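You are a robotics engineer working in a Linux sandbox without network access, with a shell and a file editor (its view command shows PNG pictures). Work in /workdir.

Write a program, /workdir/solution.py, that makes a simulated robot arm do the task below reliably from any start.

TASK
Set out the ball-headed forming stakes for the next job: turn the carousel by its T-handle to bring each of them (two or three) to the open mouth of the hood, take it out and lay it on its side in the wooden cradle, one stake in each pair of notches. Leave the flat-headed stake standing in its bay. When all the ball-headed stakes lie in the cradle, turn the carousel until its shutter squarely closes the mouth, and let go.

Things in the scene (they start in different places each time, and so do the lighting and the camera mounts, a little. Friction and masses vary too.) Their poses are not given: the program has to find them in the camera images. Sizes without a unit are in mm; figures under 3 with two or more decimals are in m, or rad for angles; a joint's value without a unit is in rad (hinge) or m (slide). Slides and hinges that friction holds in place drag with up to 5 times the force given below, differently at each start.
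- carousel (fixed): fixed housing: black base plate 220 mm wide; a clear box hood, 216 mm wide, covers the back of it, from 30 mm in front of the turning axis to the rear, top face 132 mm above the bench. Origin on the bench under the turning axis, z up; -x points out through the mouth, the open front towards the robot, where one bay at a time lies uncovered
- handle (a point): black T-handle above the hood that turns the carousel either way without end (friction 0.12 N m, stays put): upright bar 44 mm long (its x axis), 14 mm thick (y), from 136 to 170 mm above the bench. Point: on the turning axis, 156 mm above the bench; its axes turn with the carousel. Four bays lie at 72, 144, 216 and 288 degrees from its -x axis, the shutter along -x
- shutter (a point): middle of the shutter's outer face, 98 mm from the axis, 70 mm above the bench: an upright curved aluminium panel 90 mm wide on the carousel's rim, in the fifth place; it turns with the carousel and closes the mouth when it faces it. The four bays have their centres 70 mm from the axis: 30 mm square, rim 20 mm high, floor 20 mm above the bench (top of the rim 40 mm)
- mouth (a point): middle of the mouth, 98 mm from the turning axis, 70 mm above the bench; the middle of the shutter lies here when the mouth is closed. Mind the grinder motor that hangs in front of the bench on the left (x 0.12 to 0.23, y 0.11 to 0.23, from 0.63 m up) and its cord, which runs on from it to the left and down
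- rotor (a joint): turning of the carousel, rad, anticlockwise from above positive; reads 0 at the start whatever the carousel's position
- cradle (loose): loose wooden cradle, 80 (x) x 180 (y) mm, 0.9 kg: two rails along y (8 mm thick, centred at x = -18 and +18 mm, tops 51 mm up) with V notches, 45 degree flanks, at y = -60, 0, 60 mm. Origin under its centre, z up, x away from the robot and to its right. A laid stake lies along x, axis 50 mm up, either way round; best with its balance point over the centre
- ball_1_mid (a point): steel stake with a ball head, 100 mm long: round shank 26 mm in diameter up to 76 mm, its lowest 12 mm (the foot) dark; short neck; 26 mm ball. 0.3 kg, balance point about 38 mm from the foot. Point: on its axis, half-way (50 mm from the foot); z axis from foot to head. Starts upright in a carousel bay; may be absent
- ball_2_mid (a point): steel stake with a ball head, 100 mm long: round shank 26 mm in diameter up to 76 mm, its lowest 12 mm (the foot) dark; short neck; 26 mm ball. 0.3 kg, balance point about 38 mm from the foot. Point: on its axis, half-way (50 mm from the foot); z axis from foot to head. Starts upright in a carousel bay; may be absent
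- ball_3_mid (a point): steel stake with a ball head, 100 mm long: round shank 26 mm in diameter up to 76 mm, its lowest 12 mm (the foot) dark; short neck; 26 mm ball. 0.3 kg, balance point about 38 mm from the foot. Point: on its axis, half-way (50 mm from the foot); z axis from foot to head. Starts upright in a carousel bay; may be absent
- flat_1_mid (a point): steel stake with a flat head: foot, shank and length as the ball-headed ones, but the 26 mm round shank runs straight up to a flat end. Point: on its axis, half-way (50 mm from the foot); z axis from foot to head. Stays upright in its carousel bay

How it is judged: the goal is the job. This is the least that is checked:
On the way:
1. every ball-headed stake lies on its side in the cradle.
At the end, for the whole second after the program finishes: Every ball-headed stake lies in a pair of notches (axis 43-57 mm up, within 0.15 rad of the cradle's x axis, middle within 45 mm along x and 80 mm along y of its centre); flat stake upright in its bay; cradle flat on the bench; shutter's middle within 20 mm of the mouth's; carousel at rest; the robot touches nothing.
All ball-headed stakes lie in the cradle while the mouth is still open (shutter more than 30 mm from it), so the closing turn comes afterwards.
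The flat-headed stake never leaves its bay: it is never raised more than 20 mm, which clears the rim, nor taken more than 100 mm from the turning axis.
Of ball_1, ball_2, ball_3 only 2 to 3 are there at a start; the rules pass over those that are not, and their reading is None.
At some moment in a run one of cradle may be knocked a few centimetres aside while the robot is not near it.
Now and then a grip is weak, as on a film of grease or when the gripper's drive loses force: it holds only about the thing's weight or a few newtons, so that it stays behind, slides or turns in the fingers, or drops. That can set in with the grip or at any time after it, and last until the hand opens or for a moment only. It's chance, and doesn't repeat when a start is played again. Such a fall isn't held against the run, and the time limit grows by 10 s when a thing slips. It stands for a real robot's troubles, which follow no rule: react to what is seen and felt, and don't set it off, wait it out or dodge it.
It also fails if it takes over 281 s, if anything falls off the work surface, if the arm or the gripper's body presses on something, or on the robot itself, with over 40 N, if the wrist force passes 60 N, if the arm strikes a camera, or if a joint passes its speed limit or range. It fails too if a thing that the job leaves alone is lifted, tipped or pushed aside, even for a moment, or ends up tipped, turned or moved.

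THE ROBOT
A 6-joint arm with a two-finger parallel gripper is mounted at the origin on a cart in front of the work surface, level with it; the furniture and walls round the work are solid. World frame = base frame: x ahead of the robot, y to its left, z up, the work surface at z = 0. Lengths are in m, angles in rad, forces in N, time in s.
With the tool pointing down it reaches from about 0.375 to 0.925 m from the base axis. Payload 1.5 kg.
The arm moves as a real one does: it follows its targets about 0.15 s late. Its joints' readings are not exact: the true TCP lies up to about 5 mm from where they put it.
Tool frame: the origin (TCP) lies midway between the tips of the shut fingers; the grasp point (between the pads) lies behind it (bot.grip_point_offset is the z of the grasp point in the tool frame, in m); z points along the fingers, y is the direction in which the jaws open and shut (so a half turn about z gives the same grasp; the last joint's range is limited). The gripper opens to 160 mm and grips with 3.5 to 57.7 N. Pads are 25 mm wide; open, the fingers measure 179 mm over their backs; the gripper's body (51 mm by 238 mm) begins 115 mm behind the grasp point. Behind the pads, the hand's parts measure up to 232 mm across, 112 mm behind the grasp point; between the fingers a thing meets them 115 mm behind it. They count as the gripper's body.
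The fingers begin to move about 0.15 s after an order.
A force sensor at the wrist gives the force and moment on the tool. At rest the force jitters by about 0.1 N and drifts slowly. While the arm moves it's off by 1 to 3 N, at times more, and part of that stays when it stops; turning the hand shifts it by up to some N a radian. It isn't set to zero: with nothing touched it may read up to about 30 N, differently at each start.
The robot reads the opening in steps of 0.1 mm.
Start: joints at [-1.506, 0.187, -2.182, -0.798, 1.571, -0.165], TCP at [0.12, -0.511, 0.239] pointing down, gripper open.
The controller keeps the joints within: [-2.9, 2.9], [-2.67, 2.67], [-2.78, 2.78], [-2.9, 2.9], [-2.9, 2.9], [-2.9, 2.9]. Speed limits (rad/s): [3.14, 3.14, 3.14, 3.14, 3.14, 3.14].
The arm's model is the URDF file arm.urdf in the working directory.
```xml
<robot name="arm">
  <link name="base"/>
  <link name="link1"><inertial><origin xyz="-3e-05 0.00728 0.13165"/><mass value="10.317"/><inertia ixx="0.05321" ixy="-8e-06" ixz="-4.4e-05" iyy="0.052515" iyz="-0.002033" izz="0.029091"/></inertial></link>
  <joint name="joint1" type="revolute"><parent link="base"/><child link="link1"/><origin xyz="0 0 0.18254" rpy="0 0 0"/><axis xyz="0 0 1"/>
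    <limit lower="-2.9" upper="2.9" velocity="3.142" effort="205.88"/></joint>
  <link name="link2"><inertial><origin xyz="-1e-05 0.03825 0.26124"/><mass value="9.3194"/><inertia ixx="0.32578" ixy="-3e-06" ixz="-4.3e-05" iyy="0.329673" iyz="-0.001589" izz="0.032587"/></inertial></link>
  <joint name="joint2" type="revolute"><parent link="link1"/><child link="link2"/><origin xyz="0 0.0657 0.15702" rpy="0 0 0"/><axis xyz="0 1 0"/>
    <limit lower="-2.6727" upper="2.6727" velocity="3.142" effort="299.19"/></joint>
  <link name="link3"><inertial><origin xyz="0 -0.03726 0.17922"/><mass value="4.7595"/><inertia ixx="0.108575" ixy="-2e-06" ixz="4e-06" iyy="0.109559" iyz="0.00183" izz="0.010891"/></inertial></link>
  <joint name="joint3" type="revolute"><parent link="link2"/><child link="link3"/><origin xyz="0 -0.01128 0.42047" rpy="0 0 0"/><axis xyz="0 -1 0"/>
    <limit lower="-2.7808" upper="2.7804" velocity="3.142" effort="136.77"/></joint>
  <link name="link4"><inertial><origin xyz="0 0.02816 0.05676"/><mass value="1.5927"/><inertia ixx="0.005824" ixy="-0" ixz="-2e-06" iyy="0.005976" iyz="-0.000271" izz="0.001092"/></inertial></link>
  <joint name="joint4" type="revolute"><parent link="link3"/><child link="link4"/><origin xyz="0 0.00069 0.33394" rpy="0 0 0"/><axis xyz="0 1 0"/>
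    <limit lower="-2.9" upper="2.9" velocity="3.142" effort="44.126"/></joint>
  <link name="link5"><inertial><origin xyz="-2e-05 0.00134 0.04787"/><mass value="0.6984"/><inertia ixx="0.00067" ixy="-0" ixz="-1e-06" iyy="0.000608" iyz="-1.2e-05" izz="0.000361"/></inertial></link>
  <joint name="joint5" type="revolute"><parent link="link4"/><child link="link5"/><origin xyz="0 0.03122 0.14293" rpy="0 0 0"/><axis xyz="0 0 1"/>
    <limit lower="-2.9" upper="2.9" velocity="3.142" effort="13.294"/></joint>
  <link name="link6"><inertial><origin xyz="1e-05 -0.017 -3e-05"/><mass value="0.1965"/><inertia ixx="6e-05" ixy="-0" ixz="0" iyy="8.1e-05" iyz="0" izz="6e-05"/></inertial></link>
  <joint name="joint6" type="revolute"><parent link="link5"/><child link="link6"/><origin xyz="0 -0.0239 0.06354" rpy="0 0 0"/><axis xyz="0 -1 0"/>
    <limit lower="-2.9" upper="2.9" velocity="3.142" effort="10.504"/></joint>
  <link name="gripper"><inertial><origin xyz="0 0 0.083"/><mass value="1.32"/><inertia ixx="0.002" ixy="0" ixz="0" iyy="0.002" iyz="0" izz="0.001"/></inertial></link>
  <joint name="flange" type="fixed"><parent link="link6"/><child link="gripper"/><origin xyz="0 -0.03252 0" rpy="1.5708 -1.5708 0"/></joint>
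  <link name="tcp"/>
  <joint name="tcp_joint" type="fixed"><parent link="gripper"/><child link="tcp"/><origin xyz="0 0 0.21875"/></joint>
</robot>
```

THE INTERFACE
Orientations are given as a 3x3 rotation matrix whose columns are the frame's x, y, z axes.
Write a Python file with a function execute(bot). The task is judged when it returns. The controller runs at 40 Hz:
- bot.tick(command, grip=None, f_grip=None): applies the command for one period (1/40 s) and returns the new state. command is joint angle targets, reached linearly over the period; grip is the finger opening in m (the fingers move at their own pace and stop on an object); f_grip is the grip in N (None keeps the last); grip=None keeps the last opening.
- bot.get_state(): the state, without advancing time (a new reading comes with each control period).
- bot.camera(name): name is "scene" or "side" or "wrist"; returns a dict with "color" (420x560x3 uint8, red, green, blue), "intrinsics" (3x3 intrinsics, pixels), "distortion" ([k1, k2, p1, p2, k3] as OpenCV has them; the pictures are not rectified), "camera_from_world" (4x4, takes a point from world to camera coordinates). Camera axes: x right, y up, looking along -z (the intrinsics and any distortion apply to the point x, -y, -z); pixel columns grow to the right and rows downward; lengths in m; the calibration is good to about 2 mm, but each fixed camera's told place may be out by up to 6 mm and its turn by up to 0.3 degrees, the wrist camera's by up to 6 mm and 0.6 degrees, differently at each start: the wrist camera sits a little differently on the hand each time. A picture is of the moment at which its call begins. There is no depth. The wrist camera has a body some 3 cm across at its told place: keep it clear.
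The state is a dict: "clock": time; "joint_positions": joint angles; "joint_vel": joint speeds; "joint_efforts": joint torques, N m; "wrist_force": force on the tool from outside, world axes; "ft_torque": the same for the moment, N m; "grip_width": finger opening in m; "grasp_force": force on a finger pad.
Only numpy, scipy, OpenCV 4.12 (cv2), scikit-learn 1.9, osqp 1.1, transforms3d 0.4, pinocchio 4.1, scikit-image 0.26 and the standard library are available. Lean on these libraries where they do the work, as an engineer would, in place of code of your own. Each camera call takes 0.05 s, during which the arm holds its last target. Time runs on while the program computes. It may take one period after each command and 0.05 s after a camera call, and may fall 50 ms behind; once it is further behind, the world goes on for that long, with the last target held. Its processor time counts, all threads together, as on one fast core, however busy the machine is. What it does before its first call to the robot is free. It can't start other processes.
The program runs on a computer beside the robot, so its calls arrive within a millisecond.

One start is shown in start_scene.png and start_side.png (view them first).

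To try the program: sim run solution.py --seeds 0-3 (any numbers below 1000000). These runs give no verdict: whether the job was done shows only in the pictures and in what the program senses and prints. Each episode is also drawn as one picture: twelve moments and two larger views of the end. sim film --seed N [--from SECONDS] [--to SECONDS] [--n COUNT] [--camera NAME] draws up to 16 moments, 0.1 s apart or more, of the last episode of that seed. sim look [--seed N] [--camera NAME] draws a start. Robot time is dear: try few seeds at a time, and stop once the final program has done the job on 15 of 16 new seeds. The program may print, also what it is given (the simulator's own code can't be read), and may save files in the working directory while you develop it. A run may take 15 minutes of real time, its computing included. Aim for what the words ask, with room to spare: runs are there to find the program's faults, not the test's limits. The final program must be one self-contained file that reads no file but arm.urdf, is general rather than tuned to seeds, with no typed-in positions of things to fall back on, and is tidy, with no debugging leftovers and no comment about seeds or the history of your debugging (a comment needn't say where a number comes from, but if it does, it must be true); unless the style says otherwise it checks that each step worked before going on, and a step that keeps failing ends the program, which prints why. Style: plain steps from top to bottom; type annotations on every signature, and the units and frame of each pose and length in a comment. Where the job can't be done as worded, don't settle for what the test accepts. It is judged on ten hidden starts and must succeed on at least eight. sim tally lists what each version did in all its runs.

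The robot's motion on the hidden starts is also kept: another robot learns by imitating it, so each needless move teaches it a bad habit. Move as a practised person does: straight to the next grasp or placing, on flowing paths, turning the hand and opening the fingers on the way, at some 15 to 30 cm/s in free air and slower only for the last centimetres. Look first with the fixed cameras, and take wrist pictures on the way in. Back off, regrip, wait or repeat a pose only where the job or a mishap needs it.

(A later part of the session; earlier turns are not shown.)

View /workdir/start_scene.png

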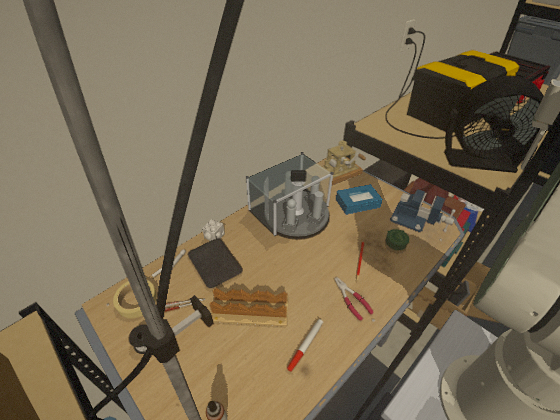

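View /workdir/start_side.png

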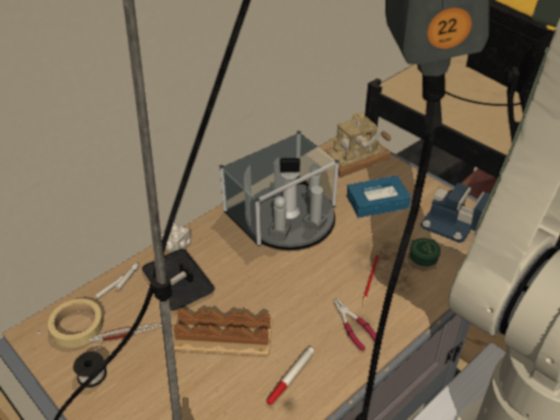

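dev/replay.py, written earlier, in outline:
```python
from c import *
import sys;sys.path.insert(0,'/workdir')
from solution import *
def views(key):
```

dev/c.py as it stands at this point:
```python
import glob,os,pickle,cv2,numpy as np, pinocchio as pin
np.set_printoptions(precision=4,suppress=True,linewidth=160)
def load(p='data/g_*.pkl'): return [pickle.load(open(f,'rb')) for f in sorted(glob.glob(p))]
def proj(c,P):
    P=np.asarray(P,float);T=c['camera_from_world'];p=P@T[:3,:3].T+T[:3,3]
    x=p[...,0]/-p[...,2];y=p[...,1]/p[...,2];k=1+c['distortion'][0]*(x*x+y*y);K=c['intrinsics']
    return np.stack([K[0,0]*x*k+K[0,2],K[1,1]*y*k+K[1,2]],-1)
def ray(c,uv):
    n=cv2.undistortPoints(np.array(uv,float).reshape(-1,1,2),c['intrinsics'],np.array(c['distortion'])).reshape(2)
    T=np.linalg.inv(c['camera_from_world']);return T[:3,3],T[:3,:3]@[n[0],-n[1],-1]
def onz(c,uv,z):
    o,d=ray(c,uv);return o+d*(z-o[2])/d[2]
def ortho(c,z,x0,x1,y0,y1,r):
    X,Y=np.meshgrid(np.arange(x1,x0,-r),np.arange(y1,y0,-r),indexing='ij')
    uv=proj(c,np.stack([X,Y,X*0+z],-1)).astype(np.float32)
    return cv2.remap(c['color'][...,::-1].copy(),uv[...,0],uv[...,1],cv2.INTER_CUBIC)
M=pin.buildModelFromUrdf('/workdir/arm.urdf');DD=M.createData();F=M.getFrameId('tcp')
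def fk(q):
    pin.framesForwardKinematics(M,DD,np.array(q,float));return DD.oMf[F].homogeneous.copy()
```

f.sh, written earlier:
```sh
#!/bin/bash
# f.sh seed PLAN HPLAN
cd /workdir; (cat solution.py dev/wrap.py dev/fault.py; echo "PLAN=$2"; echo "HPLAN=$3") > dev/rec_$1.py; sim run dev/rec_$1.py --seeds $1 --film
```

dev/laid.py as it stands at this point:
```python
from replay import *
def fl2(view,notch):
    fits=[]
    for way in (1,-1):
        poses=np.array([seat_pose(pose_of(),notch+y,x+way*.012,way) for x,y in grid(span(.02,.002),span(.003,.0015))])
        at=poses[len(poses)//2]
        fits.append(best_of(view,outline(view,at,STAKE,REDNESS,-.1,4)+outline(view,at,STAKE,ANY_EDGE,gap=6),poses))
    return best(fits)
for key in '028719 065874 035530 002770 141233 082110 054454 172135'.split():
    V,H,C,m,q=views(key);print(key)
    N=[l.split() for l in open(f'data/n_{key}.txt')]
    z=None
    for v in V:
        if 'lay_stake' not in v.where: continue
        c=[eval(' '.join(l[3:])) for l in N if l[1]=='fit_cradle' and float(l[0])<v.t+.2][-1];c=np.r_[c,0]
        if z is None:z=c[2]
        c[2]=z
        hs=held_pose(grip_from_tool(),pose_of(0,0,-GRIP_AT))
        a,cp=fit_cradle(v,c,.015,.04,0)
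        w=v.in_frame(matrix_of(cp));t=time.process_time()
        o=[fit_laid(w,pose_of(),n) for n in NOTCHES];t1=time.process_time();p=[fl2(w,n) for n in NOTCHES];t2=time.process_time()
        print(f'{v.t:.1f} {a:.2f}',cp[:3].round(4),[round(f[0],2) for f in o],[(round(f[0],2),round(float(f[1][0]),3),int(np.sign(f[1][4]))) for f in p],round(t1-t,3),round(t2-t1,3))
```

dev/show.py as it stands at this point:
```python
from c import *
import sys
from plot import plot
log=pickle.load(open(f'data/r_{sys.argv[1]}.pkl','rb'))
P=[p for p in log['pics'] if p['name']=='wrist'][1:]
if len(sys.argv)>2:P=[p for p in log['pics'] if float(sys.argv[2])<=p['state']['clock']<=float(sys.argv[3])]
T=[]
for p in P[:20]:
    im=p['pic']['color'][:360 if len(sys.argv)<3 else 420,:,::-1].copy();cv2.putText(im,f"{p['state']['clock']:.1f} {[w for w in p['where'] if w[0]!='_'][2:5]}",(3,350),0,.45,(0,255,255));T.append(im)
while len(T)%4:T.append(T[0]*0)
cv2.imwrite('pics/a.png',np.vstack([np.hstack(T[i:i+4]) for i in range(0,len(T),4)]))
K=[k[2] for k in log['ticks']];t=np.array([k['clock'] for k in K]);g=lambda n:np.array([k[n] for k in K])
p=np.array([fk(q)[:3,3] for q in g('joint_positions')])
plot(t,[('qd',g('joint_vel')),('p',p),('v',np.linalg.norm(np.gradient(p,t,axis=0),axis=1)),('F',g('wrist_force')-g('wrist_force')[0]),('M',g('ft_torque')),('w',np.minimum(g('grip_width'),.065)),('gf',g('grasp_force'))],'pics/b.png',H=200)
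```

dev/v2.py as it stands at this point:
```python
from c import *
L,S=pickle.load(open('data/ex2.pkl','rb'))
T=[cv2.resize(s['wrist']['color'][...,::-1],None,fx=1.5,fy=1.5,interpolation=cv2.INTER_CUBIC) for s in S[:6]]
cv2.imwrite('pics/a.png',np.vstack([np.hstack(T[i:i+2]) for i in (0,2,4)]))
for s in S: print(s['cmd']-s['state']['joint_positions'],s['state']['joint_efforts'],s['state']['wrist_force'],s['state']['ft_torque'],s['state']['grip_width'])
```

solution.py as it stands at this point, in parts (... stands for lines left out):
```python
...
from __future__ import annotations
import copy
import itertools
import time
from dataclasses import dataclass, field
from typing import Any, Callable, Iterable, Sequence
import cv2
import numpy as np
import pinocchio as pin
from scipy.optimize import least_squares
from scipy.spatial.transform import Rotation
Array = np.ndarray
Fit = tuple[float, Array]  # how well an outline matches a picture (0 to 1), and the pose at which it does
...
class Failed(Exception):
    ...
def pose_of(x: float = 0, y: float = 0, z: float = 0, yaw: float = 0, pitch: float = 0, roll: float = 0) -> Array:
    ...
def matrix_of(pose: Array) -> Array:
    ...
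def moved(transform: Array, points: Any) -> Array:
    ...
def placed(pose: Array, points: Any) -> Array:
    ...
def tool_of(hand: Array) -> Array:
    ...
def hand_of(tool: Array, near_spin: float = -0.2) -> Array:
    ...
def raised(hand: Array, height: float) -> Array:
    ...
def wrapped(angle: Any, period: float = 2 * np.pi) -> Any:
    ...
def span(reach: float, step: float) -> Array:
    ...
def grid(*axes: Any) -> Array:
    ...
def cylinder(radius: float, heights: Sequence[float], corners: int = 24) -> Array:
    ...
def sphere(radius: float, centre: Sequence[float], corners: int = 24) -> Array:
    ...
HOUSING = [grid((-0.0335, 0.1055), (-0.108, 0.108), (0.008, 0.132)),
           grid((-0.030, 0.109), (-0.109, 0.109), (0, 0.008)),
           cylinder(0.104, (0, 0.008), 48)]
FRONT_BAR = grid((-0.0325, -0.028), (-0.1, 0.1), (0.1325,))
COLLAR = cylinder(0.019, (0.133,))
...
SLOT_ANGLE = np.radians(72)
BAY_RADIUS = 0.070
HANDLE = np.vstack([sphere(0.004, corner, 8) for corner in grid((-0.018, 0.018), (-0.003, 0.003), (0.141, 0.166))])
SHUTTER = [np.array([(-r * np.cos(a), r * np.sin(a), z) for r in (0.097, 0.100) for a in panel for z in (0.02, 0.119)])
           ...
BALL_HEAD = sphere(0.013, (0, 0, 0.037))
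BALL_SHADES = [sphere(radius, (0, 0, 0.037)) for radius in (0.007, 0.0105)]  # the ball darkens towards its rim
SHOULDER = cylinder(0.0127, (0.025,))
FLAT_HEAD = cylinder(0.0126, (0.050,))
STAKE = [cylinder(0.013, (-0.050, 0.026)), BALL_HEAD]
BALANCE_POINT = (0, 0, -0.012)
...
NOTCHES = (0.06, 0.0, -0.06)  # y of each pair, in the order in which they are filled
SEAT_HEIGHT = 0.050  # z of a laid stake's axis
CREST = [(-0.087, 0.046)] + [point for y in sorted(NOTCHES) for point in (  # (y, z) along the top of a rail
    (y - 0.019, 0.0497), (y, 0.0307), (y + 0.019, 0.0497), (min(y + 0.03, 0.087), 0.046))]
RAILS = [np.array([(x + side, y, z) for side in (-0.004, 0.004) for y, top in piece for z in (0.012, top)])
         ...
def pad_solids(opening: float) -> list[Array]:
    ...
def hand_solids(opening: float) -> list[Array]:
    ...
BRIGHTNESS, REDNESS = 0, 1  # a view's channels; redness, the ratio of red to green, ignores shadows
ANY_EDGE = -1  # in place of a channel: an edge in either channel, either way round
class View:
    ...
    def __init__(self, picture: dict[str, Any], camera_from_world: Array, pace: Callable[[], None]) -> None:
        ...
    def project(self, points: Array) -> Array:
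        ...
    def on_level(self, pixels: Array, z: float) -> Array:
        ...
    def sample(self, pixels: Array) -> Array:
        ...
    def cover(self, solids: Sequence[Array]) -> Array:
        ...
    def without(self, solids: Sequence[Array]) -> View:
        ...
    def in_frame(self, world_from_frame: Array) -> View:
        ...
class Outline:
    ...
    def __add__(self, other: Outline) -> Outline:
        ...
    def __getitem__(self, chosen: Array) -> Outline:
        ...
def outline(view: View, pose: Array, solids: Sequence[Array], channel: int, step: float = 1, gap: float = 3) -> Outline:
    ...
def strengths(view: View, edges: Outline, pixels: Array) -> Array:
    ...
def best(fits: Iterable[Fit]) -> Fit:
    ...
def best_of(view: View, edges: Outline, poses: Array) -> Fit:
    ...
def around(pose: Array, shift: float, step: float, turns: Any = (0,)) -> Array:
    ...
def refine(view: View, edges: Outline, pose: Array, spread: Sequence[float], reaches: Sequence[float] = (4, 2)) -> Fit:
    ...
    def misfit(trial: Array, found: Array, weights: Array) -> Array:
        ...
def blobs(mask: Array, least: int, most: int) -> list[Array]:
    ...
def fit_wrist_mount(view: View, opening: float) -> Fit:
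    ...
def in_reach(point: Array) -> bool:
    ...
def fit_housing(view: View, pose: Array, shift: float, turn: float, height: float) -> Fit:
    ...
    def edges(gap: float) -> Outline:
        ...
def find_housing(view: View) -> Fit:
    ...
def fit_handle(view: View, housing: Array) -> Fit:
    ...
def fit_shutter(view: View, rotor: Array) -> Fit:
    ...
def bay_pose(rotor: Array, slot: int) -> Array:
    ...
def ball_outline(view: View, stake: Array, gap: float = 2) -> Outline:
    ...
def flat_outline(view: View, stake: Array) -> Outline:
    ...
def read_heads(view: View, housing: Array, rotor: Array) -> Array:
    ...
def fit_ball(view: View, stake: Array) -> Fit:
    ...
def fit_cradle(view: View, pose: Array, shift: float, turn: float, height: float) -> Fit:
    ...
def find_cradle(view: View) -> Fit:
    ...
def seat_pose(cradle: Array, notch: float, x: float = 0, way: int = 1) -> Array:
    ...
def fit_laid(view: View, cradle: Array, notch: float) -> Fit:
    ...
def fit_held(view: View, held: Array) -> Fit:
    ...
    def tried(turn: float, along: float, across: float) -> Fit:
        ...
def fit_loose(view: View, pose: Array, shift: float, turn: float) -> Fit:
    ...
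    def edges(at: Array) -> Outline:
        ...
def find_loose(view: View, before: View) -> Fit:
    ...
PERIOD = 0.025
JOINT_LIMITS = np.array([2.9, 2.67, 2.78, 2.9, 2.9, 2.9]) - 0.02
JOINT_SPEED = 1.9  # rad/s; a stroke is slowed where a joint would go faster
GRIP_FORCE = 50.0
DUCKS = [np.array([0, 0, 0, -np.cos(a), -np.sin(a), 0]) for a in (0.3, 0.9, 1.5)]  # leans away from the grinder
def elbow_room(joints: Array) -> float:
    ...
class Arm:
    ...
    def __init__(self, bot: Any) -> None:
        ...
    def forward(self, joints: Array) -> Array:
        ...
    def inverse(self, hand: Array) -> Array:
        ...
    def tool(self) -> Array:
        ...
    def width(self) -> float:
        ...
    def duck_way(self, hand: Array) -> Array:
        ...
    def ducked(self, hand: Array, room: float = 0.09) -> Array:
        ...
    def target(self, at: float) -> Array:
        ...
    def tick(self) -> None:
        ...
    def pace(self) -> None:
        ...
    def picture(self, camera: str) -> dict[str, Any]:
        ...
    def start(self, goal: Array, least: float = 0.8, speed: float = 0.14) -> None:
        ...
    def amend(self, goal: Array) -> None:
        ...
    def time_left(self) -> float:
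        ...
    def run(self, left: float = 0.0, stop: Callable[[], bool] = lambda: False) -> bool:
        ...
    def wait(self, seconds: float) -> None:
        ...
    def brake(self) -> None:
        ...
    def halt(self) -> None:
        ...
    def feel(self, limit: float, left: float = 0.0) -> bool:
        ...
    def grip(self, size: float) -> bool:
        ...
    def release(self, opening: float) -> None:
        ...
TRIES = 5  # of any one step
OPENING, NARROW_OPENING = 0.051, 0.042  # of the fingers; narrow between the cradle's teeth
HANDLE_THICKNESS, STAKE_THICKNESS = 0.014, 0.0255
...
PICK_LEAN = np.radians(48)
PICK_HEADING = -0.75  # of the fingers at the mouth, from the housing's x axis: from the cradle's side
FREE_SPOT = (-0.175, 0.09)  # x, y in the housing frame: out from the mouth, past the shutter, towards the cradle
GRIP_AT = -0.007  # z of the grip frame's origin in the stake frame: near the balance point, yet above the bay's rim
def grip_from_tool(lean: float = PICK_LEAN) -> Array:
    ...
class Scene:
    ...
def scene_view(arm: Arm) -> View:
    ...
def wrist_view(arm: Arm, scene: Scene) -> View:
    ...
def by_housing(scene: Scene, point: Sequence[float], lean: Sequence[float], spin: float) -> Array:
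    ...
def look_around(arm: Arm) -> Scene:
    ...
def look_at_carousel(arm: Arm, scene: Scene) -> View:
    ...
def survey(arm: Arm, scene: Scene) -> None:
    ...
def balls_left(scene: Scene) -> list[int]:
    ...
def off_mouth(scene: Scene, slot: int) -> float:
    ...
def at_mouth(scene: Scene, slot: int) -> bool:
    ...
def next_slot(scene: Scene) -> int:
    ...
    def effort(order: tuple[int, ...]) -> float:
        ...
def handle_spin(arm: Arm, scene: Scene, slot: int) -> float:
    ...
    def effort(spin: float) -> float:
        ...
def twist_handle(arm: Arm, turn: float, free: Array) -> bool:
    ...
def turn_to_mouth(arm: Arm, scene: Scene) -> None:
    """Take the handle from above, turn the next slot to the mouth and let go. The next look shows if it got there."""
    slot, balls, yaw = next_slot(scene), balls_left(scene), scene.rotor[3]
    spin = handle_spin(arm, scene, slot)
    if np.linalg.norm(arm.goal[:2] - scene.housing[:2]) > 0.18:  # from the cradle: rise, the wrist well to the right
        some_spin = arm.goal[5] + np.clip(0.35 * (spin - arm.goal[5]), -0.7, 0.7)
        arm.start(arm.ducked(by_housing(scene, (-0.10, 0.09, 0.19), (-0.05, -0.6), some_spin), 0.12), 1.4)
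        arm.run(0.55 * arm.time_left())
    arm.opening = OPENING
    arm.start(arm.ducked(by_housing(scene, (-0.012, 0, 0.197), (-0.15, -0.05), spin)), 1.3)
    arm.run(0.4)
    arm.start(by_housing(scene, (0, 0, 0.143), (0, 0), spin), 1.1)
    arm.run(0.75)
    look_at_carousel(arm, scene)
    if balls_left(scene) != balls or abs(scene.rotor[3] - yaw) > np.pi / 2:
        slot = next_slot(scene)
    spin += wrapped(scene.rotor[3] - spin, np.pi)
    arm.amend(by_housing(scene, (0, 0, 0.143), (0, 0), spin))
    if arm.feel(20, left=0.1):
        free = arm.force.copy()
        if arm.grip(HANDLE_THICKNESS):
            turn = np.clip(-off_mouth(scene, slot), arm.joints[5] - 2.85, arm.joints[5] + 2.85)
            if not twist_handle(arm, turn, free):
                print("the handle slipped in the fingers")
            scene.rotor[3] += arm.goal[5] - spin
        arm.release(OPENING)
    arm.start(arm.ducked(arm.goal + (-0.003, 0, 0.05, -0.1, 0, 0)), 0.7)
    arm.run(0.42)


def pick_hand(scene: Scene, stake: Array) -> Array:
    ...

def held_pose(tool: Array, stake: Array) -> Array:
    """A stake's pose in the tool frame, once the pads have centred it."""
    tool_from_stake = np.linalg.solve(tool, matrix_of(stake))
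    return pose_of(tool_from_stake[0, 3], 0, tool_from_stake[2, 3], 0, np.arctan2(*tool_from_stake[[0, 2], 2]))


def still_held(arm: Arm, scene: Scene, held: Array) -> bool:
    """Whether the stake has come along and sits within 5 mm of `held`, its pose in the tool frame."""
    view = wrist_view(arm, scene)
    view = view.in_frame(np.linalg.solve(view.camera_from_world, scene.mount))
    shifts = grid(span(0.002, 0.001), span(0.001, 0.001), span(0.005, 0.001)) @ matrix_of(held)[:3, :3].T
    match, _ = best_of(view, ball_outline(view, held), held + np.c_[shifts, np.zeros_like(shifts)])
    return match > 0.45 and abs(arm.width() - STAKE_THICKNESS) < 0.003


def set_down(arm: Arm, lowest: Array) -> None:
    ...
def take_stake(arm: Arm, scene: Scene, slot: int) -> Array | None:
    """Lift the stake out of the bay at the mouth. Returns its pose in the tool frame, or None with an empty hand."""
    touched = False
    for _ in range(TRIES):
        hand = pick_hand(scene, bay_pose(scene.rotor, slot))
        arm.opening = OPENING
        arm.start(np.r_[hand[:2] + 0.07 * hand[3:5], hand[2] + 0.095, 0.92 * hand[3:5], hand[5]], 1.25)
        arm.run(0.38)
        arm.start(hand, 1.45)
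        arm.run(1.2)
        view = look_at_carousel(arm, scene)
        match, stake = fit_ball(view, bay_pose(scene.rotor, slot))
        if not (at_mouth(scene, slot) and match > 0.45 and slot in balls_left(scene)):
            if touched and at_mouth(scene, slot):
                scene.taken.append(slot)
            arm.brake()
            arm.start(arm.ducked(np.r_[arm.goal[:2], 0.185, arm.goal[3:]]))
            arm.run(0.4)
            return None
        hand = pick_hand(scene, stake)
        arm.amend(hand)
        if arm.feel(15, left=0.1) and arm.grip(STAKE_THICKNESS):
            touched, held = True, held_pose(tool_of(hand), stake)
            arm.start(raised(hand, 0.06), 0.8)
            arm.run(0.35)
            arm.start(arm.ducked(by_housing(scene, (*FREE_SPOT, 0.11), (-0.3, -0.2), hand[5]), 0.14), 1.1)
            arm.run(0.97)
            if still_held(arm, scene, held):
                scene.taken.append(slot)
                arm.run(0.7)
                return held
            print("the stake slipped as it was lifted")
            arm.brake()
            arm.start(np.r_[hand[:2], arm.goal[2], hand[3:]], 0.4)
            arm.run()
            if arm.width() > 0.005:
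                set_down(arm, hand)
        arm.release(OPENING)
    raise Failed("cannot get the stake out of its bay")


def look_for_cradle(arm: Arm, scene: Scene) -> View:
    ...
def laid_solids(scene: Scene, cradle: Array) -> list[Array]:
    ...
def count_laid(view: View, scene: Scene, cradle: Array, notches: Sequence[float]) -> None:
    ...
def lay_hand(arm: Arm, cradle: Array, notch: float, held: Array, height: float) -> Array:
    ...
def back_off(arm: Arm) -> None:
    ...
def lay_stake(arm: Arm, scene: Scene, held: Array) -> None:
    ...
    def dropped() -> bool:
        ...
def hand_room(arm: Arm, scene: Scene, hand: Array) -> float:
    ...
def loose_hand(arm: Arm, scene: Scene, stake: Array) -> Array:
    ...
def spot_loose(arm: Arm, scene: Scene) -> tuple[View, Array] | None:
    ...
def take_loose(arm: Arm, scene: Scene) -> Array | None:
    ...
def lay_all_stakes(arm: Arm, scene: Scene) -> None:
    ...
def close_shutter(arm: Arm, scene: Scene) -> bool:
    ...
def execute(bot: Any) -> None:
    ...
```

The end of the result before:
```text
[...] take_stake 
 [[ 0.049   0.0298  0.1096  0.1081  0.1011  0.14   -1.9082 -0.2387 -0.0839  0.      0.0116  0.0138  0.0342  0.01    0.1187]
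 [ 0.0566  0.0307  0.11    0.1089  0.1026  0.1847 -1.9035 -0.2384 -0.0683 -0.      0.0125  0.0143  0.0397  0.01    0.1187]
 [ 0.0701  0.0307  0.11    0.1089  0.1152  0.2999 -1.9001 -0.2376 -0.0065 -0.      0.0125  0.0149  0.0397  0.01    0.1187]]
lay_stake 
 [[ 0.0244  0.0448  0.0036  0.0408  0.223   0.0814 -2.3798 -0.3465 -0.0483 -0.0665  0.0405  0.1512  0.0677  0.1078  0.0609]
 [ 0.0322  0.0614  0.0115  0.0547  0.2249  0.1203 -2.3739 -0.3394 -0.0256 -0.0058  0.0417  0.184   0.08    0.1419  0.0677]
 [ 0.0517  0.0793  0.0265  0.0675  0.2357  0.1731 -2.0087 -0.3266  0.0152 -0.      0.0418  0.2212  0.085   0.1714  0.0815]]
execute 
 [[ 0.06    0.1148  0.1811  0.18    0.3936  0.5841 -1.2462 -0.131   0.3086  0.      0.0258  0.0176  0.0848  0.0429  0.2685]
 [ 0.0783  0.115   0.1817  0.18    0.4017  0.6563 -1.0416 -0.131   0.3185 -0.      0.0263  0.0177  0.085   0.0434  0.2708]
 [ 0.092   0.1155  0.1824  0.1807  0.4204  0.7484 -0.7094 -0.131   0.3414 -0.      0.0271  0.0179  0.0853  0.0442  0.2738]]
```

```bash
cd /workdir && cat > dev/lift.py <<'E'
from replay import *
for key in sys.argv[1:]:
    V,H,C,m,q=views(key);N=[l.split() for l in open(f'data/n_{key}.txt')]
    held=held_pose(grip_from_tool(),pose_of(0,0,-GRIP_AT));o=[]
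    for v in V:
        if 'still_held' in v.where:
            w=v.in_frame(v.tool);sh=grid(span(.001,.001),span(.001,.001),np.arange(-.036,.008,.001));t=time.process_time()
            a,p=best_of(w,ball_outline(w,held),held+np.c_[sh@matrix_of(held)[:3,:3].T,sh*0])
            o.append((round(a,2),((p-held)[:3]@matrix_of(held)[:3,:3]*1e3).round().tolist(),round(v.tool[2,3],3)))
    print(key,o,round(time.process_time()-t,3))
E
python dev/lift.py 029662 172135 141233 082110 054454
```

```text
029662 [(0.76, [-1.0, 0.0, -14.0], np.float64(0.068)), (0.72, [1.0, 0.0, 1.0], np.float64(0.07)), (0.71, [1.0, 0.0, 1.0], np.float64(0.07)), (0.75, [-0.0, 0.0, 0.0], np.float64(0.07))] 0.006
172135 [(0.75, [-1.0, -1.0, -1.0], np.float64(0.066)), (0.75, [-0.0, 0.0, 0.0], np.float64(0.069)), (0.73, [-1.0, 0.0, -1.0], np.float64(0.069))] 0.007
141233 [(0.57, [1.0, 0.0, 2.0], np.float64(0.065)), (0.54, [1.0, 0.0, 2.0], np.float64(0.069))] 0.007
082110 [(0.73, [-0.0, 0.0, 0.0], np.float64(0.066)), (0.72, [-1.0, 0.0, -2.0], np.float64(0.07)), (0.71, [-0.0, 0.0, 0.0], np.float64(0.07))] 0.006
054454 [(0.78, [-1.0, 0.0, -1.0], np.float64(0.066)), (0.78, [-0.0, 0.0, 0.0], np.float64(0.07)), (0.79, [-1.0, 0.0, -1.0], np.float64(0.07))] 0.007
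```

```bash
cd /workdir && python - <<'E'
s=open('solution.py').read()
def rep(a,b):
    global s
    assert s.count(a)==1,a
    s=s.replace(a,b)
rep('''            arm.run(0.35)
            arm.start(arm.ducked(by_housing(scene, (*FREE_SPOT, 0.11), (-0.3, -0.2), hand[5]), 0.14), 1.1)
            arm.run(0.97)
            if still_held(arm, scene, held):
                scene.taken.append(slot)
                arm.run(0.7)
                return held
            print("the stake slipped as it was lifted")
            arm.brake()
            arm.start(np.r_[hand[:2], arm.goal[2], hand[3:]], 0.4)
            arm.run()
            if arm.width() > 0.005:
''','''            arm.run(0.4)
            if still_held(arm, scene, held):
                scene.taken.append(slot)
                arm.start(arm.ducked(by_housing(scene, (*FREE_SPOT, 0.11), (-0.3, -0.2), hand[5]), 0.14), 1.1)
                arm.run(0.7)
                return held
            print("the stake slipped as it was lifted")
            arm.brake()
            if arm.width() > 0.02:
''')
rep('''    shifts = grid(span(0.002, 0.001), span(0.001, 0.001), span(0.005, 0.001)) @ matrix_of(held)[:3, :3].T
    match, _ = best_of(view, ball_outline(view, held), held + np.c_[shifts, np.zeros_like(shifts)])
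    return match > 0.45 and abs(arm.width() - STAKE_THICKNESS) < 0.003
''','''    shifts = grid(span(0.001, 0.001), span(0.001, 0.001), np.arange(-0.036, 0.008, 0.001)) @ matrix_of(held)[:3, :3].T
    _, seen = best_of(view, ball_outline(view, held), held + np.c_[shifts, np.zeros_like(shifts)])
    return bool(np.linalg.norm(seen - held) < 0.006 and abs(arm.width() - STAKE_THICKNESS) < 0.003)
''')
rep("sits within 5 mm of `held`","sits within 6 mm of `held`")
open('solution.py','w').write(s)
E
(dev/f.sh 30 "[(0.0268,0.05,1.5),(0.03,0.95,0.3),(0.03,1.5,0.3)]" "[None,('weak',0.4,99)]" &
dev/f.sh 31 "[(0.03,1.2,0.3),(0.03,2.3,0.3),(0.0265,0.8,0.06)]" "[]" & wait)
```

```text
seed 31: ran (80.56 s, 0.96 s of it while the program computed)
  peaks (forces smoothed over 0.04 s; joint_speed as a share of its limit): {'wrist_N': 20.05, 'joint_speed': 0.63}
  printed:
    the stake fell
    the stake has slid too far in the fingers; putting it down to take it anew
    the stake has slid in the fingers
    done: 3 stakes lie in the cradle and the shutter is closed
    log 136966
seed 30: ran (81.37 s, 1.24 s of it while the program computed)
  peaks (forces smoothed over 0.04 s; joint_speed as a share of its limit): {'wrist_N': 13.99, 'joint_speed': 0.66}
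  printed:
    the stake slipped as it was lifted
    the stake fell
    the stake has slid too far in the fingers; putting it down to take it anew
    the handle slipped in the fingers
    the stake fell
    done: 3 stakes lie in the cradle and the shutter is closed
    log 029662
seed 31 drawn, picture: /workdir/pics/film_26_31.png
1 run
seed 30 drawn, picture: /workdir/pics/film_27_30.png
1 run
```

```bash
cd /workdir && for k in 029662 136966; do echo == $k; grep -vE "read_heads|next_slot|fit_handle" data/n_$k.txt | cut -c1-90; done; cat > dev/show2.py <<'E'
from c import *
import sys
log=pickle.load(open(f'data/r_{sys.argv[1]}.pkl','rb'))
P=[p for p in log['pics'] if float(sys.argv[2])<=p['state']['clock']<=float(sys.argv[3])]
T=[]
for p in P[:20]:
    im=p['pic']['color'][:,:,::-1].copy();cv2.putText(im,f"{p['state']['clock']:.1f} {[w for w in p['where'] if w[0]!='_' and w!='g'][2:5]}",(3,410),0,.45,(0,255,255));T.append(im)
while len(T)%4:T.append(T[0]*0)
cv2.imwrite(sys.argv[4] if len(sys.argv)>4 else 'pics/a.png',np.vstack([np.hstack(T[i:i+4]) for i in range(0,len(T),4)]))
E
```

```text
== 029662
0.1 find_housing 0.85 [0.6524, -0.1184, 0.0, -0.1047, 0.0]
0.1 fit_cradle 0.95 [0.4858, 0.1685, 0.0, -0.8877, 0.0]
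2.8 look_at_carousel [0.6529, -0.1091, -0.0037, -0.095] off -2.388
4.3 look_at_carousel [0.6503, -0.1152, -0.0014, -0.0946] off -2.420
5.2 GRIP None
6.1 twist_handle -0.09 True
8.3 look_at_carousel [0.6505, -0.1141, -0.0027, -0.099] off -2.532
8.3 fit_ball 0.72 [0.5805, -0.1083, 0.0673, 0.0, 0.0]
9.6 GRIP (0.0268, 0.05, 1.5)
10.2 still_held False
11.6 set_down above lowest 0.0400
12.9 look_at_carousel [0.6507, -0.1134, -0.0025, -0.0977] off -2.523
12.9 fit_ball 0.69 [0.5816, -0.1089, 0.0675, 0.0, 0.0]
14.3 GRIP (0.03, 0.95, 0.3)
14.8 still_held True
17.8 look_at_carousel [0.6504, -0.1152, -0.0011, -0.0948] off -2.497
17.8 fit_ball 0.20 [0.5776, -0.1097, 0.0689, 0.0, 0.0]
17.9 fit_cradle 0.95 [0.486, 0.1683, 0.0, -0.8846, 0.0]
17.9 fit_laid 0.22 [0.032, 0.06, 0.05, 0.0, 1.5708]
17.9 fit_laid 0.25 [0.03, 0.0, 0.05, 0.0, 1.5708]
17.9 fit_laid 0.27 [0.032, -0.06, 0.05, 0.0, 1.5708]
17.9 fit_loose 0.38 [0.6244, -0.4166, 0.013, -1.3843, 1.5708]
17.9 fit_loose 0.39 [0.6261, -0.4053, 0.013, 1.5552, 1.5708]
17.9 fit_loose 0.25 [0.5923, -0.3557, 0.05, 0.0, 0.0]
17.9 fit_loose 0.70 [0.553, 0.028, 0.013, 0.8419, 1.5708]
17.9 fit_loose 0.63 [0.5522, 0.0279, 0.013, 3.9921, 1.5708]
17.9 fit_loose 0.17 [0.509, 0.0569, 0.05, 0.0, 0.0]
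17.9 find_loose 0.70 [0.553, 0.028, 0.013, 0.8419, 1.5708]
18.2 fit_cradle 0.95 [0.486, 0.1683, 0.0, -0.8844, 0.0]
18.2 fit_laid 0.21 [0.032, 0.06, 0.05, 0.0, 1.5708]
18.2 fit_laid 0.25 [0.032, 0.0015, 0.05, 0.0, 1.5708]
18.2 fit_laid 0.25 [0.032, -0.0585, 0.05, 0.0, 1.5708]
18.2 fit_loose 0.37 [0.6258, -0.4191, 0.013, -1.3725, 1.5708]
18.2 fit_loose 0.41 [0.6261, -0.4074, 0.013, 1.577, 1.5708]
18.2 fit_loose 0.25 [0.5964, -0.3565, 0.05, 0.0, 0.0]
18.2 fit_loose 0.69 [0.5529, 0.0284, 0.013, 0.8493, 1.5708]
18.2 fit_loose 0.63 [0.552, 0.028, 0.013, 3.9956, 1.5708]
18.2 fit_loose 0.18 [0.5089, 0.0568, 0.05, 0.0, 0.0]
18.2 find_loose 0.69 [0.5529, 0.0284, 0.013, 0.8493, 1.5708]
20.7 fit_loose 0.79 [0.5495, 0.0303, 0.013, 0.8688, 1.5708]
20.7 fit_loose 0.60 [0.5419, 0.0213, 0.013, 4.0114, 1.5708]
22.9 GRIP None
25.1 fit_cradle 0.94 [0.4858, 0.1684, 0.0, -0.8869, 0.0]
25.8 fit_held 0.39 [0.0303, 0.0, -0.0365, 0.0, 2.5312]
25.8 fit_cradle 0.99 [0.4828, 0.1692, -0.0012, -0.8861, 0.0]
31.5 set_down above lowest 0.0095
33.1 look_at_carousel [0.6505, -0.115, -0.0013, -0.0946] off -2.498
33.1 fit_ball 0.22 [0.5787, -0.1104, 0.0687, 0.0, 0.0]
33.2 fit_cradle 0.95 [0.486, 0.1683, 0.0, -0.8836, 0.0]
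33.2 fit_laid 0.21 [0.032, 0.06, 0.05, 0.0, 1.5708]
33.2 fit_laid 0.24 [0.032, -0.0015, 0.05, 0.0, 1.5708]
33.2 fit_laid 0.26 [0.032, -0.06, 0.05, 0.0, 1.5708]
33.2 fit_loose 0.42 [0.625, -0.4236, 0.013, -1.382, 1.5708]
33.2 fit_loose 0.39 [0.6262, -0.4109, 0.013, 1.614, 1.5708]
33.2 fit_loose 0.22 [0.5917, -0.3587, 0.05, 0.0, 0.0]
33.2 fit_loose 0.63 [0.5014, -0.0274, 0.013, -0.8981, 1.5708]
33.2 fit_loose 0.54 [0.4967, -0.0212, 0.013, 2.2447, 1.5708]
33.2 fit_loose 0.55 [0.479, 0.0028, 0.05, 0.0, 0.0]
33.2 find_loose 0.63 [0.5014, -0.0274, 0.013, -0.8981, 1.5708]
33.5 fit_cradle 0.95 [0.4859, 0.1683, 0.0, -0.885, 0.0]
33.5 fit_laid 0.23 [0.03, 0.06, 0.05, 0.0, 1.5708]
33.5 fit_laid 0.24 [0.03, 0.0, 0.05, 0.0, 1.5708]
33.5 fit_laid 0.22 [0.03, -0.0585, 0.05, 0.0, 1.5708]
33.5 fit_loose 0.40 [0.6252, -0.424, 0.013, -1.4903, 1.5708]
33.5 fit_loose 0.42 [0.6264, -0.4137, 0.013, 1.6038, 1.5708]
33.5 fit_loose 0.21 [0.5888, -0.3606, 0.05, 0.0, 0.0]
33.5 fit_loose 0.60 [0.5012, -0.0274, 0.013, -0.9028, 1.5708]
33.5 fit_loose 0.54 [0.497, -0.0214, 0.013, 2.2408, 1.5708]
33.5 fit_loose 0.55 [0.4788, 0.003, 0.05, 0.0, 0.0]
33.5 find_loose 0.60 [0.5012, -0.0274, 0.013, -0.9028, 1.5708]
37.1 fit_loose 0.67 [0.4983, -0.025, 0.013, -0.895, 1.5708]
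37.1 fit_loose 0.57 [0.4938, -0.0193, 0.013, 2.247, 1.5708]
39.2 GRIP None
42.7 fit_cradle 0.87 [0.4859, 0.1686, 0.0, -0.8858, 0.0]
43.2 fit_held 0.76 [-0.0055, 0.0, -0.0002, 0.0, -0.8375]
43.3 fit_cradle 0.96 [0.4841, 0.1681, -0.0003, -0.8834, 0.0]
44.9 set_down above lowest 0.0038
45.3 fit_laid 1.00 [-0.012, 0.06, 0.05, 0.0, -1.5708]
47.5 look_at_carousel [0.6505, -0.1155, -0.0016, -0.0941] off -2.531
48.4 GRIP ('weak', 0.4, 99)
49.0 twist_handle -1.24 False
51.0 look_at_carousel [0.6504, -0.115, -0.0016, -0.0951] off -2.910
51.9 GRIP None
52.9 twist_handle -0.86 True
54.7 look_at_carousel [0.6502, -0.114, -0.0025, -0.0959] off 2.521
54.8 fit_ball 0.74 [0.5794, -0.1068, 0.0675, 0.0, 0.0]
56.1 GRIP (0.03, 1.5, 0.3)
56.7 still_held True
57.8 fit_cradle 0.95 [0.4856, 0.1688, 0.0, -0.8851, 0.0]
58.5 fit_held 0.57 [-0.0086, 0.0, 0.0234, 0.0, 2.6038]
58.5 fit_cradle 0.98 [0.4834, 0.1696, -0.0003, -0.8785, 0.0]
61.0 look_at_carousel [0.6504, -0.115, -0.0012, -0.0948] off 2.521
61.0 fit_ball 0.21 [0.5777, -0.1058, 0.0688, 0.0, 0.0]
61.1 fit_cradle 0.96 [0.4864, 0.1689, 0.0, -0.8898, 0.0]
61.1 fit_laid 0.98 [-0.012, 0.06, 0.05, 0.0, -1.5708]
61.1 fit_laid 0.63 [0.032, 0.003, 0.05, 0.0, 1.5708]
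61.1 fit_laid 0.24 [0.032, -0.0615, 0.05, 0.0, 1.5708]
62.6 look_at_carousel [0.6505, -0.1146, -0.0011, -0.0959] off 2.519
63.5 GRIP None
65.0 twist_handle -1.26 True
67.0 look_at_carousel [0.6503, -0.114, -0.0025, -0.091] off 1.267
67.0 fit_ball 0.80 [0.579, -0.1074, 0.0675, 0.0, 0.0]
68.3 GRIP None
68.8 still_held True
69.9 fit_cradle 0.93 [0.4857, 0.169, 0.0, -0.8913, 0.0]
70.4 fit_held 0.87 [0.0085, 0.0, -0.013, 0.0, 2.3038]
70.5 fit_cradle 0.98 [0.4826, 0.1695, -0.0003, -0.8755, 0.0]
72.0 set_down above lowest 0.0044
72.4 fit_laid 0.86 [-0.012, 0.0615, 0.05, 0.0, -1.5708]
72.4 fit_laid 0.10 [-0.032, 0.0, 0.05, 0.0, -1.5708]
72.4 fit_laid 0.99 [-0.002, -0.06, 0.05, 0.0, -1.5708]
74.4 look_at_carousel [0.6506, -0.1151, -0.0013, -0.0947] off 1.242
74.4 fit_ball 0.20 [0.582, -0.1059, 0.0687, 0.0, 0.0]
74.5 fit_cradle 0.99 [0.487, 0.1693, 0.0, -0.8904, 0.0]
74.5 fit_laid 0.96 [-0.012, 0.0585, 0.05, 0.0, -1.5708]
74.5 fit_laid 0.63 [0.032, 0.0015, 0.05, 0.0, 1.5708]
74.5 fit_laid 1.00 [0.002, -0.0615, 0.05, 0.0, -1.5708]
76.6 look_at_carousel [0.6503, -0.1155, -0.0014, -0.0939] off 1.271
77.6 GRIP None
79.0 twist_handle -1.27 True
80.0 look_at_carousel [0.6506, -0.1145, -0.0005, -0.0953] off 0.014
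== 136966
0.1 find_housing 0.63 [0.6825, -0.1402, 0.0, -0.06, 0.0]
0.1 fit_cradle 0.92 [0.4843, 0.1696, 0.0, -0.8557, 0.0]
2.9 look_at_carousel [0.6791, -0.1313, -0.0027, -0.0456] off 0.756
4.3 look_at_carousel [0.6791, -0.1328, -0.0008, -0.0433] off 0.738
5.2 GRIP None
6.1 twist_handle 0.52 True
8.9 look_at_carousel [0.6791, -0.1307, -0.0027, -0.0481] off 1.252
8.9 fit_ball 0.74 [0.6092, -0.128, 0.0673, 0.0, 0.0]
10.3 GRIP (0.03, 1.2, 0.3)
10.8 still_held True
14.4 look_at_carousel [0.6788, -0.1324, -0.0012, -0.0412] off 1.229
14.4 fit_ball 0.14 [0.6105, -0.1306, 0.0688, 0.0, 0.0]
14.5 fit_cradle 0.92 [0.4843, 0.1697, 0.0, -0.8549, 0.0]
14.5 fit_laid 0.20 [0.032, 0.0585, 0.05, 0.0, 1.5708]
14.5 fit_laid 0.24 [0.032, -0.0015, 0.05, 0.0, 1.5708]
14.5 fit_laid 0.26 [0.032, -0.0615, 0.05, 0.0, 1.5708]
14.5 fit_loose 0.54 [0.5811, -0.0024, 0.013, -0.7128, 1.5708]
14.5 fit_loose 0.47 [0.5746, 0.0031, 0.013, 2.4145, 1.5708]
14.5 fit_loose 0.51 [0.5589, 0.019, 0.05, 0.0, 0.0]
14.5 find_loose 0.54 [0.5811, -0.0024, 0.013, -0.7128, 1.5708]
14.8 fit_cradle 0.93 [0.4843, 0.1697, 0.0, -0.8553, 0.0]
14.8 fit_laid 0.21 [0.032, 0.0585, 0.05, 0.0, 1.5708]
14.8 fit_laid 0.23 [0.032, -0.0015, 0.05, 0.0, 1.5708]
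14.8 fit_laid 0.25 [0.032, -0.06, 0.05, 0.0, 1.5708]
14.8 fit_loose 0.56 [0.5807, -0.0021, 0.013, -0.7108, 1.5708]
14.8 fit_loose 0.46 [0.5734, 0.0037, 0.013, 2.4228, 1.5708]
14.8 fit_loose 0.50 [0.5586, 0.0188, 0.05, 0.0, 0.0]
14.8 find_loose 0.56 [0.5807, -0.0021, 0.013, -0.7108, 1.5708]
16.2 fit_loose 0.68 [0.578, 0.0033, 0.013, -0.7159, 1.5708]
16.2 fit_loose 0.59 [0.574, 0.0067, 0.013, 2.4227, 1.5708]
20.9 GRIP None
24.5 fit_cradle 0.86 [0.4843, 0.1694, 0.0, -0.8532, 0.0]
25.2 fit_held 0.68 [-0.0134, 0.0, -0.0101, 0.0, -2.1376]
25.2 fit_cradle 0.98 [0.4835, 0.1727, -0.0006, -0.8528, 0.0]
30.5 set_down above lowest 0.0269
32.1 look_at_carousel [0.6789, -0.1322, -0.0013, -0.0417] off 1.225
32.1 fit_ball 0.15 [0.607, -0.1301, 0.0687, 0.0, 0.0]
32.2 fit_cradle 0.93 [0.4842, 0.1698, 0.0, -0.8543, 0.0]
32.2 fit_laid 0.19 [0.032, 0.0585, 0.05, 0.0, 1.5708]
32.2 fit_laid 0.21 [0.032, -0.0015, 0.05, 0.0, 1.5708]
32.2 fit_laid 0.26 [0.032, -0.06, 0.05, 0.0, 1.5708]
32.2 fit_loose 0.49 [0.5359, -0.0307, 0.013, -0.9084, 1.5708]
32.2 fit_loose 0.53 [0.5319, -0.0254, 0.013, 2.2264, 1.5708]
32.2 fit_loose 0.44 [0.5117, -0.003, 0.05, 0.0, 0.0]
32.2 find_loose 0.53 [0.5319, -0.0254, 0.013, 2.2264, 1.5708]
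32.5 fit_cradle 0.93 [0.4843, 0.1698, 0.0, -0.8555, 0.0]
32.5 fit_laid 0.18 [0.032, 0.0585, 0.05, 0.0, 1.5708]
32.5 fit_laid 0.23 [0.032, -0.003, 0.05, 0.0, 1.5708]
32.5 fit_laid 0.26 [0.032, -0.06, 0.05, 0.0, 1.5708]
32.5 fit_loose 0.47 [0.5354, -0.0301, 0.013, -0.9198, 1.5708]
32.5 fit_loose 0.53 [0.5325, -0.0259, 0.013, 2.2287, 1.5708]
32.5 fit_loose 0.43 [0.5115, -0.0031, 0.05, 0.0, 0.0]
32.5 find_loose 0.53 [0.5325, -0.0259, 0.013, 2.2287, 1.5708]
35.9 fit_loose 0.71 [0.5294, -0.0189, 0.013, 2.2273, 1.5708]
35.9 fit_loose 0.56 [0.5357, -0.027, 0.013, 5.3714, 1.5708]
38.0 GRIP None
41.5 fit_cradle 0.47 [0.4824, 0.1824, 0.0, -0.8521, 0.0]
41.6 fit_cradle 0.96 [0.4536, 0.1576, 0.0, -0.8549, 0.0]
42.2 fit_held 0.75 [0.0124, 0.0, -0.0163, 0.0, 2.3042]
42.2 fit_cradle 0.95 [0.4536, 0.1607, -0.0001, -0.8527, 0.0]
43.8 set_down above lowest 0.0037
44.2 fit_laid 0.88 [0.004, 0.06, 0.05, 0.0, -1.5708]
46.5 look_at_carousel [0.6793, -0.1312, -0.0008, -0.0442] off 1.234
47.4 GRIP None
48.9 twist_handle 1.28 True
50.8 look_at_carousel [0.6792, -0.131, -0.0028, -0.0475] off 2.513
50.8 fit_ball 0.74 [0.6093, -0.1282, 0.0672, 0.0, 0.0]
52.1 GRIP (0.03, 2.3, 0.3)
52.7 still_held True
53.9 fit_cradle 0.97 [0.4535, 0.1576, 0.0, -0.8527, 0.0]
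54.4 fit_held 0.82 [0.0085, 0.0, -0.013, 0.0, 2.3038]
54.5 fit_cradle 0.98 [0.4531, 0.1608, -0.0001, -0.8508, 0.0]
55.3 set_down above lowest 0.0255
55.7 fit_laid 0.15 [0.008, 0.063, 0.05, 0.0, -1.5708]
55.7 fit_laid 0.12 [0.006, 0.003, 0.05, 0.0, -1.5708]
58.1 look_at_carousel [0.6788, -0.1324, -0.0011, -0.0416] off 2.513
58.1 fit_ball 0.17 [0.6104, -0.131, 0.0689, 0.0, 0.0]
58.2 fit_cradle 0.72 [0.459, 0.1628, 0.0, -0.8495, 0.0]
58.2 fit_cradle 0.41 [0.2458, -0.4828, 0.0, 0.1842, 0.0]
58.2 fit_laid 0.94 [0.016, 0.0615, 0.05, 0.0, 1.5708]
58.2 fit_laid 0.90 [0.012, 0.0015, 0.05, 0.0, 1.5708]
58.2 fit_laid 0.22 [0.032, -0.0615, 0.05, 0.0, 1.5708]
59.6 look_at_carousel [0.6789, -0.1312, -0.0002, -0.0449] off 2.506
60.6 GRIP None
63.3 twist_handle 2.52 True
66.8 look_at_carousel [0.679, -0.1307, -0.0026, -0.0476] off -1.235
66.8 fit_ball 0.75 [0.609, -0.128, 0.0674, 0.0, 0.0]
68.1 GRIP (0.0265, 0.8, 0.06)
68.7 still_held True
69.7 fit_cradle 0.92 [0.4589, 0.1625, 0.0, -0.8506, 0.0]
70.5 fit_held 0.82 [-0.0022, 0.0, 0.002, 0.0, 2.3038]
70.5 fit_cradle 0.97 [0.4582, 0.1654, -0.0001, -0.848, 0.0]
71.6 set_down above lowest 0.0134
72.0 fit_laid 0.23 [0.004, 0.057, 0.05, 0.0, -1.5708]
72.0 fit_laid 0.09 [0.0, -0.003, 0.05, 0.0, -1.5708]
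72.0 fit_laid 0.31 [0.004, -0.063, 0.05, 0.0, 1.5708]
74.2 look_at_carousel [0.6788, -0.1325, -0.0012, -0.0416] off -1.268
74.2 fit_ball 0.15 [0.6064, -0.1298, 0.0688, 0.0, 0.0]
74.2 fit_cradle 0.59 [0.4539, 0.1577, 0.0, -0.8776, 0.0]
74.2 fit_cradle 0.33 [0.2475, -0.5005, 0.0, 0.148, 0.0]
74.2 fit_cradle 0.58 [0.4537, 0.1575, 0.0, -0.8773, 0.0]
74.2 fit_laid 0.94 [0.016, 0.0615, 0.05, 0.0, 1.5708]
74.2 fit_laid 0.91 [0.012, 0.0015, 0.05, 0.0, 1.5708]
74.2 fit_laid 0.88 [0.01, -0.06, 0.05, 0.0, 1.5708]
75.8 look_at_carousel [0.6789, -0.1312, -0.0008, -0.0437] off -1.277
76.8 GRIP None
78.2 twist_handle 1.28 True
79.1 look_at_carousel [0.6791, -0.132, -0.0009, -0.0425] off -0.009
```

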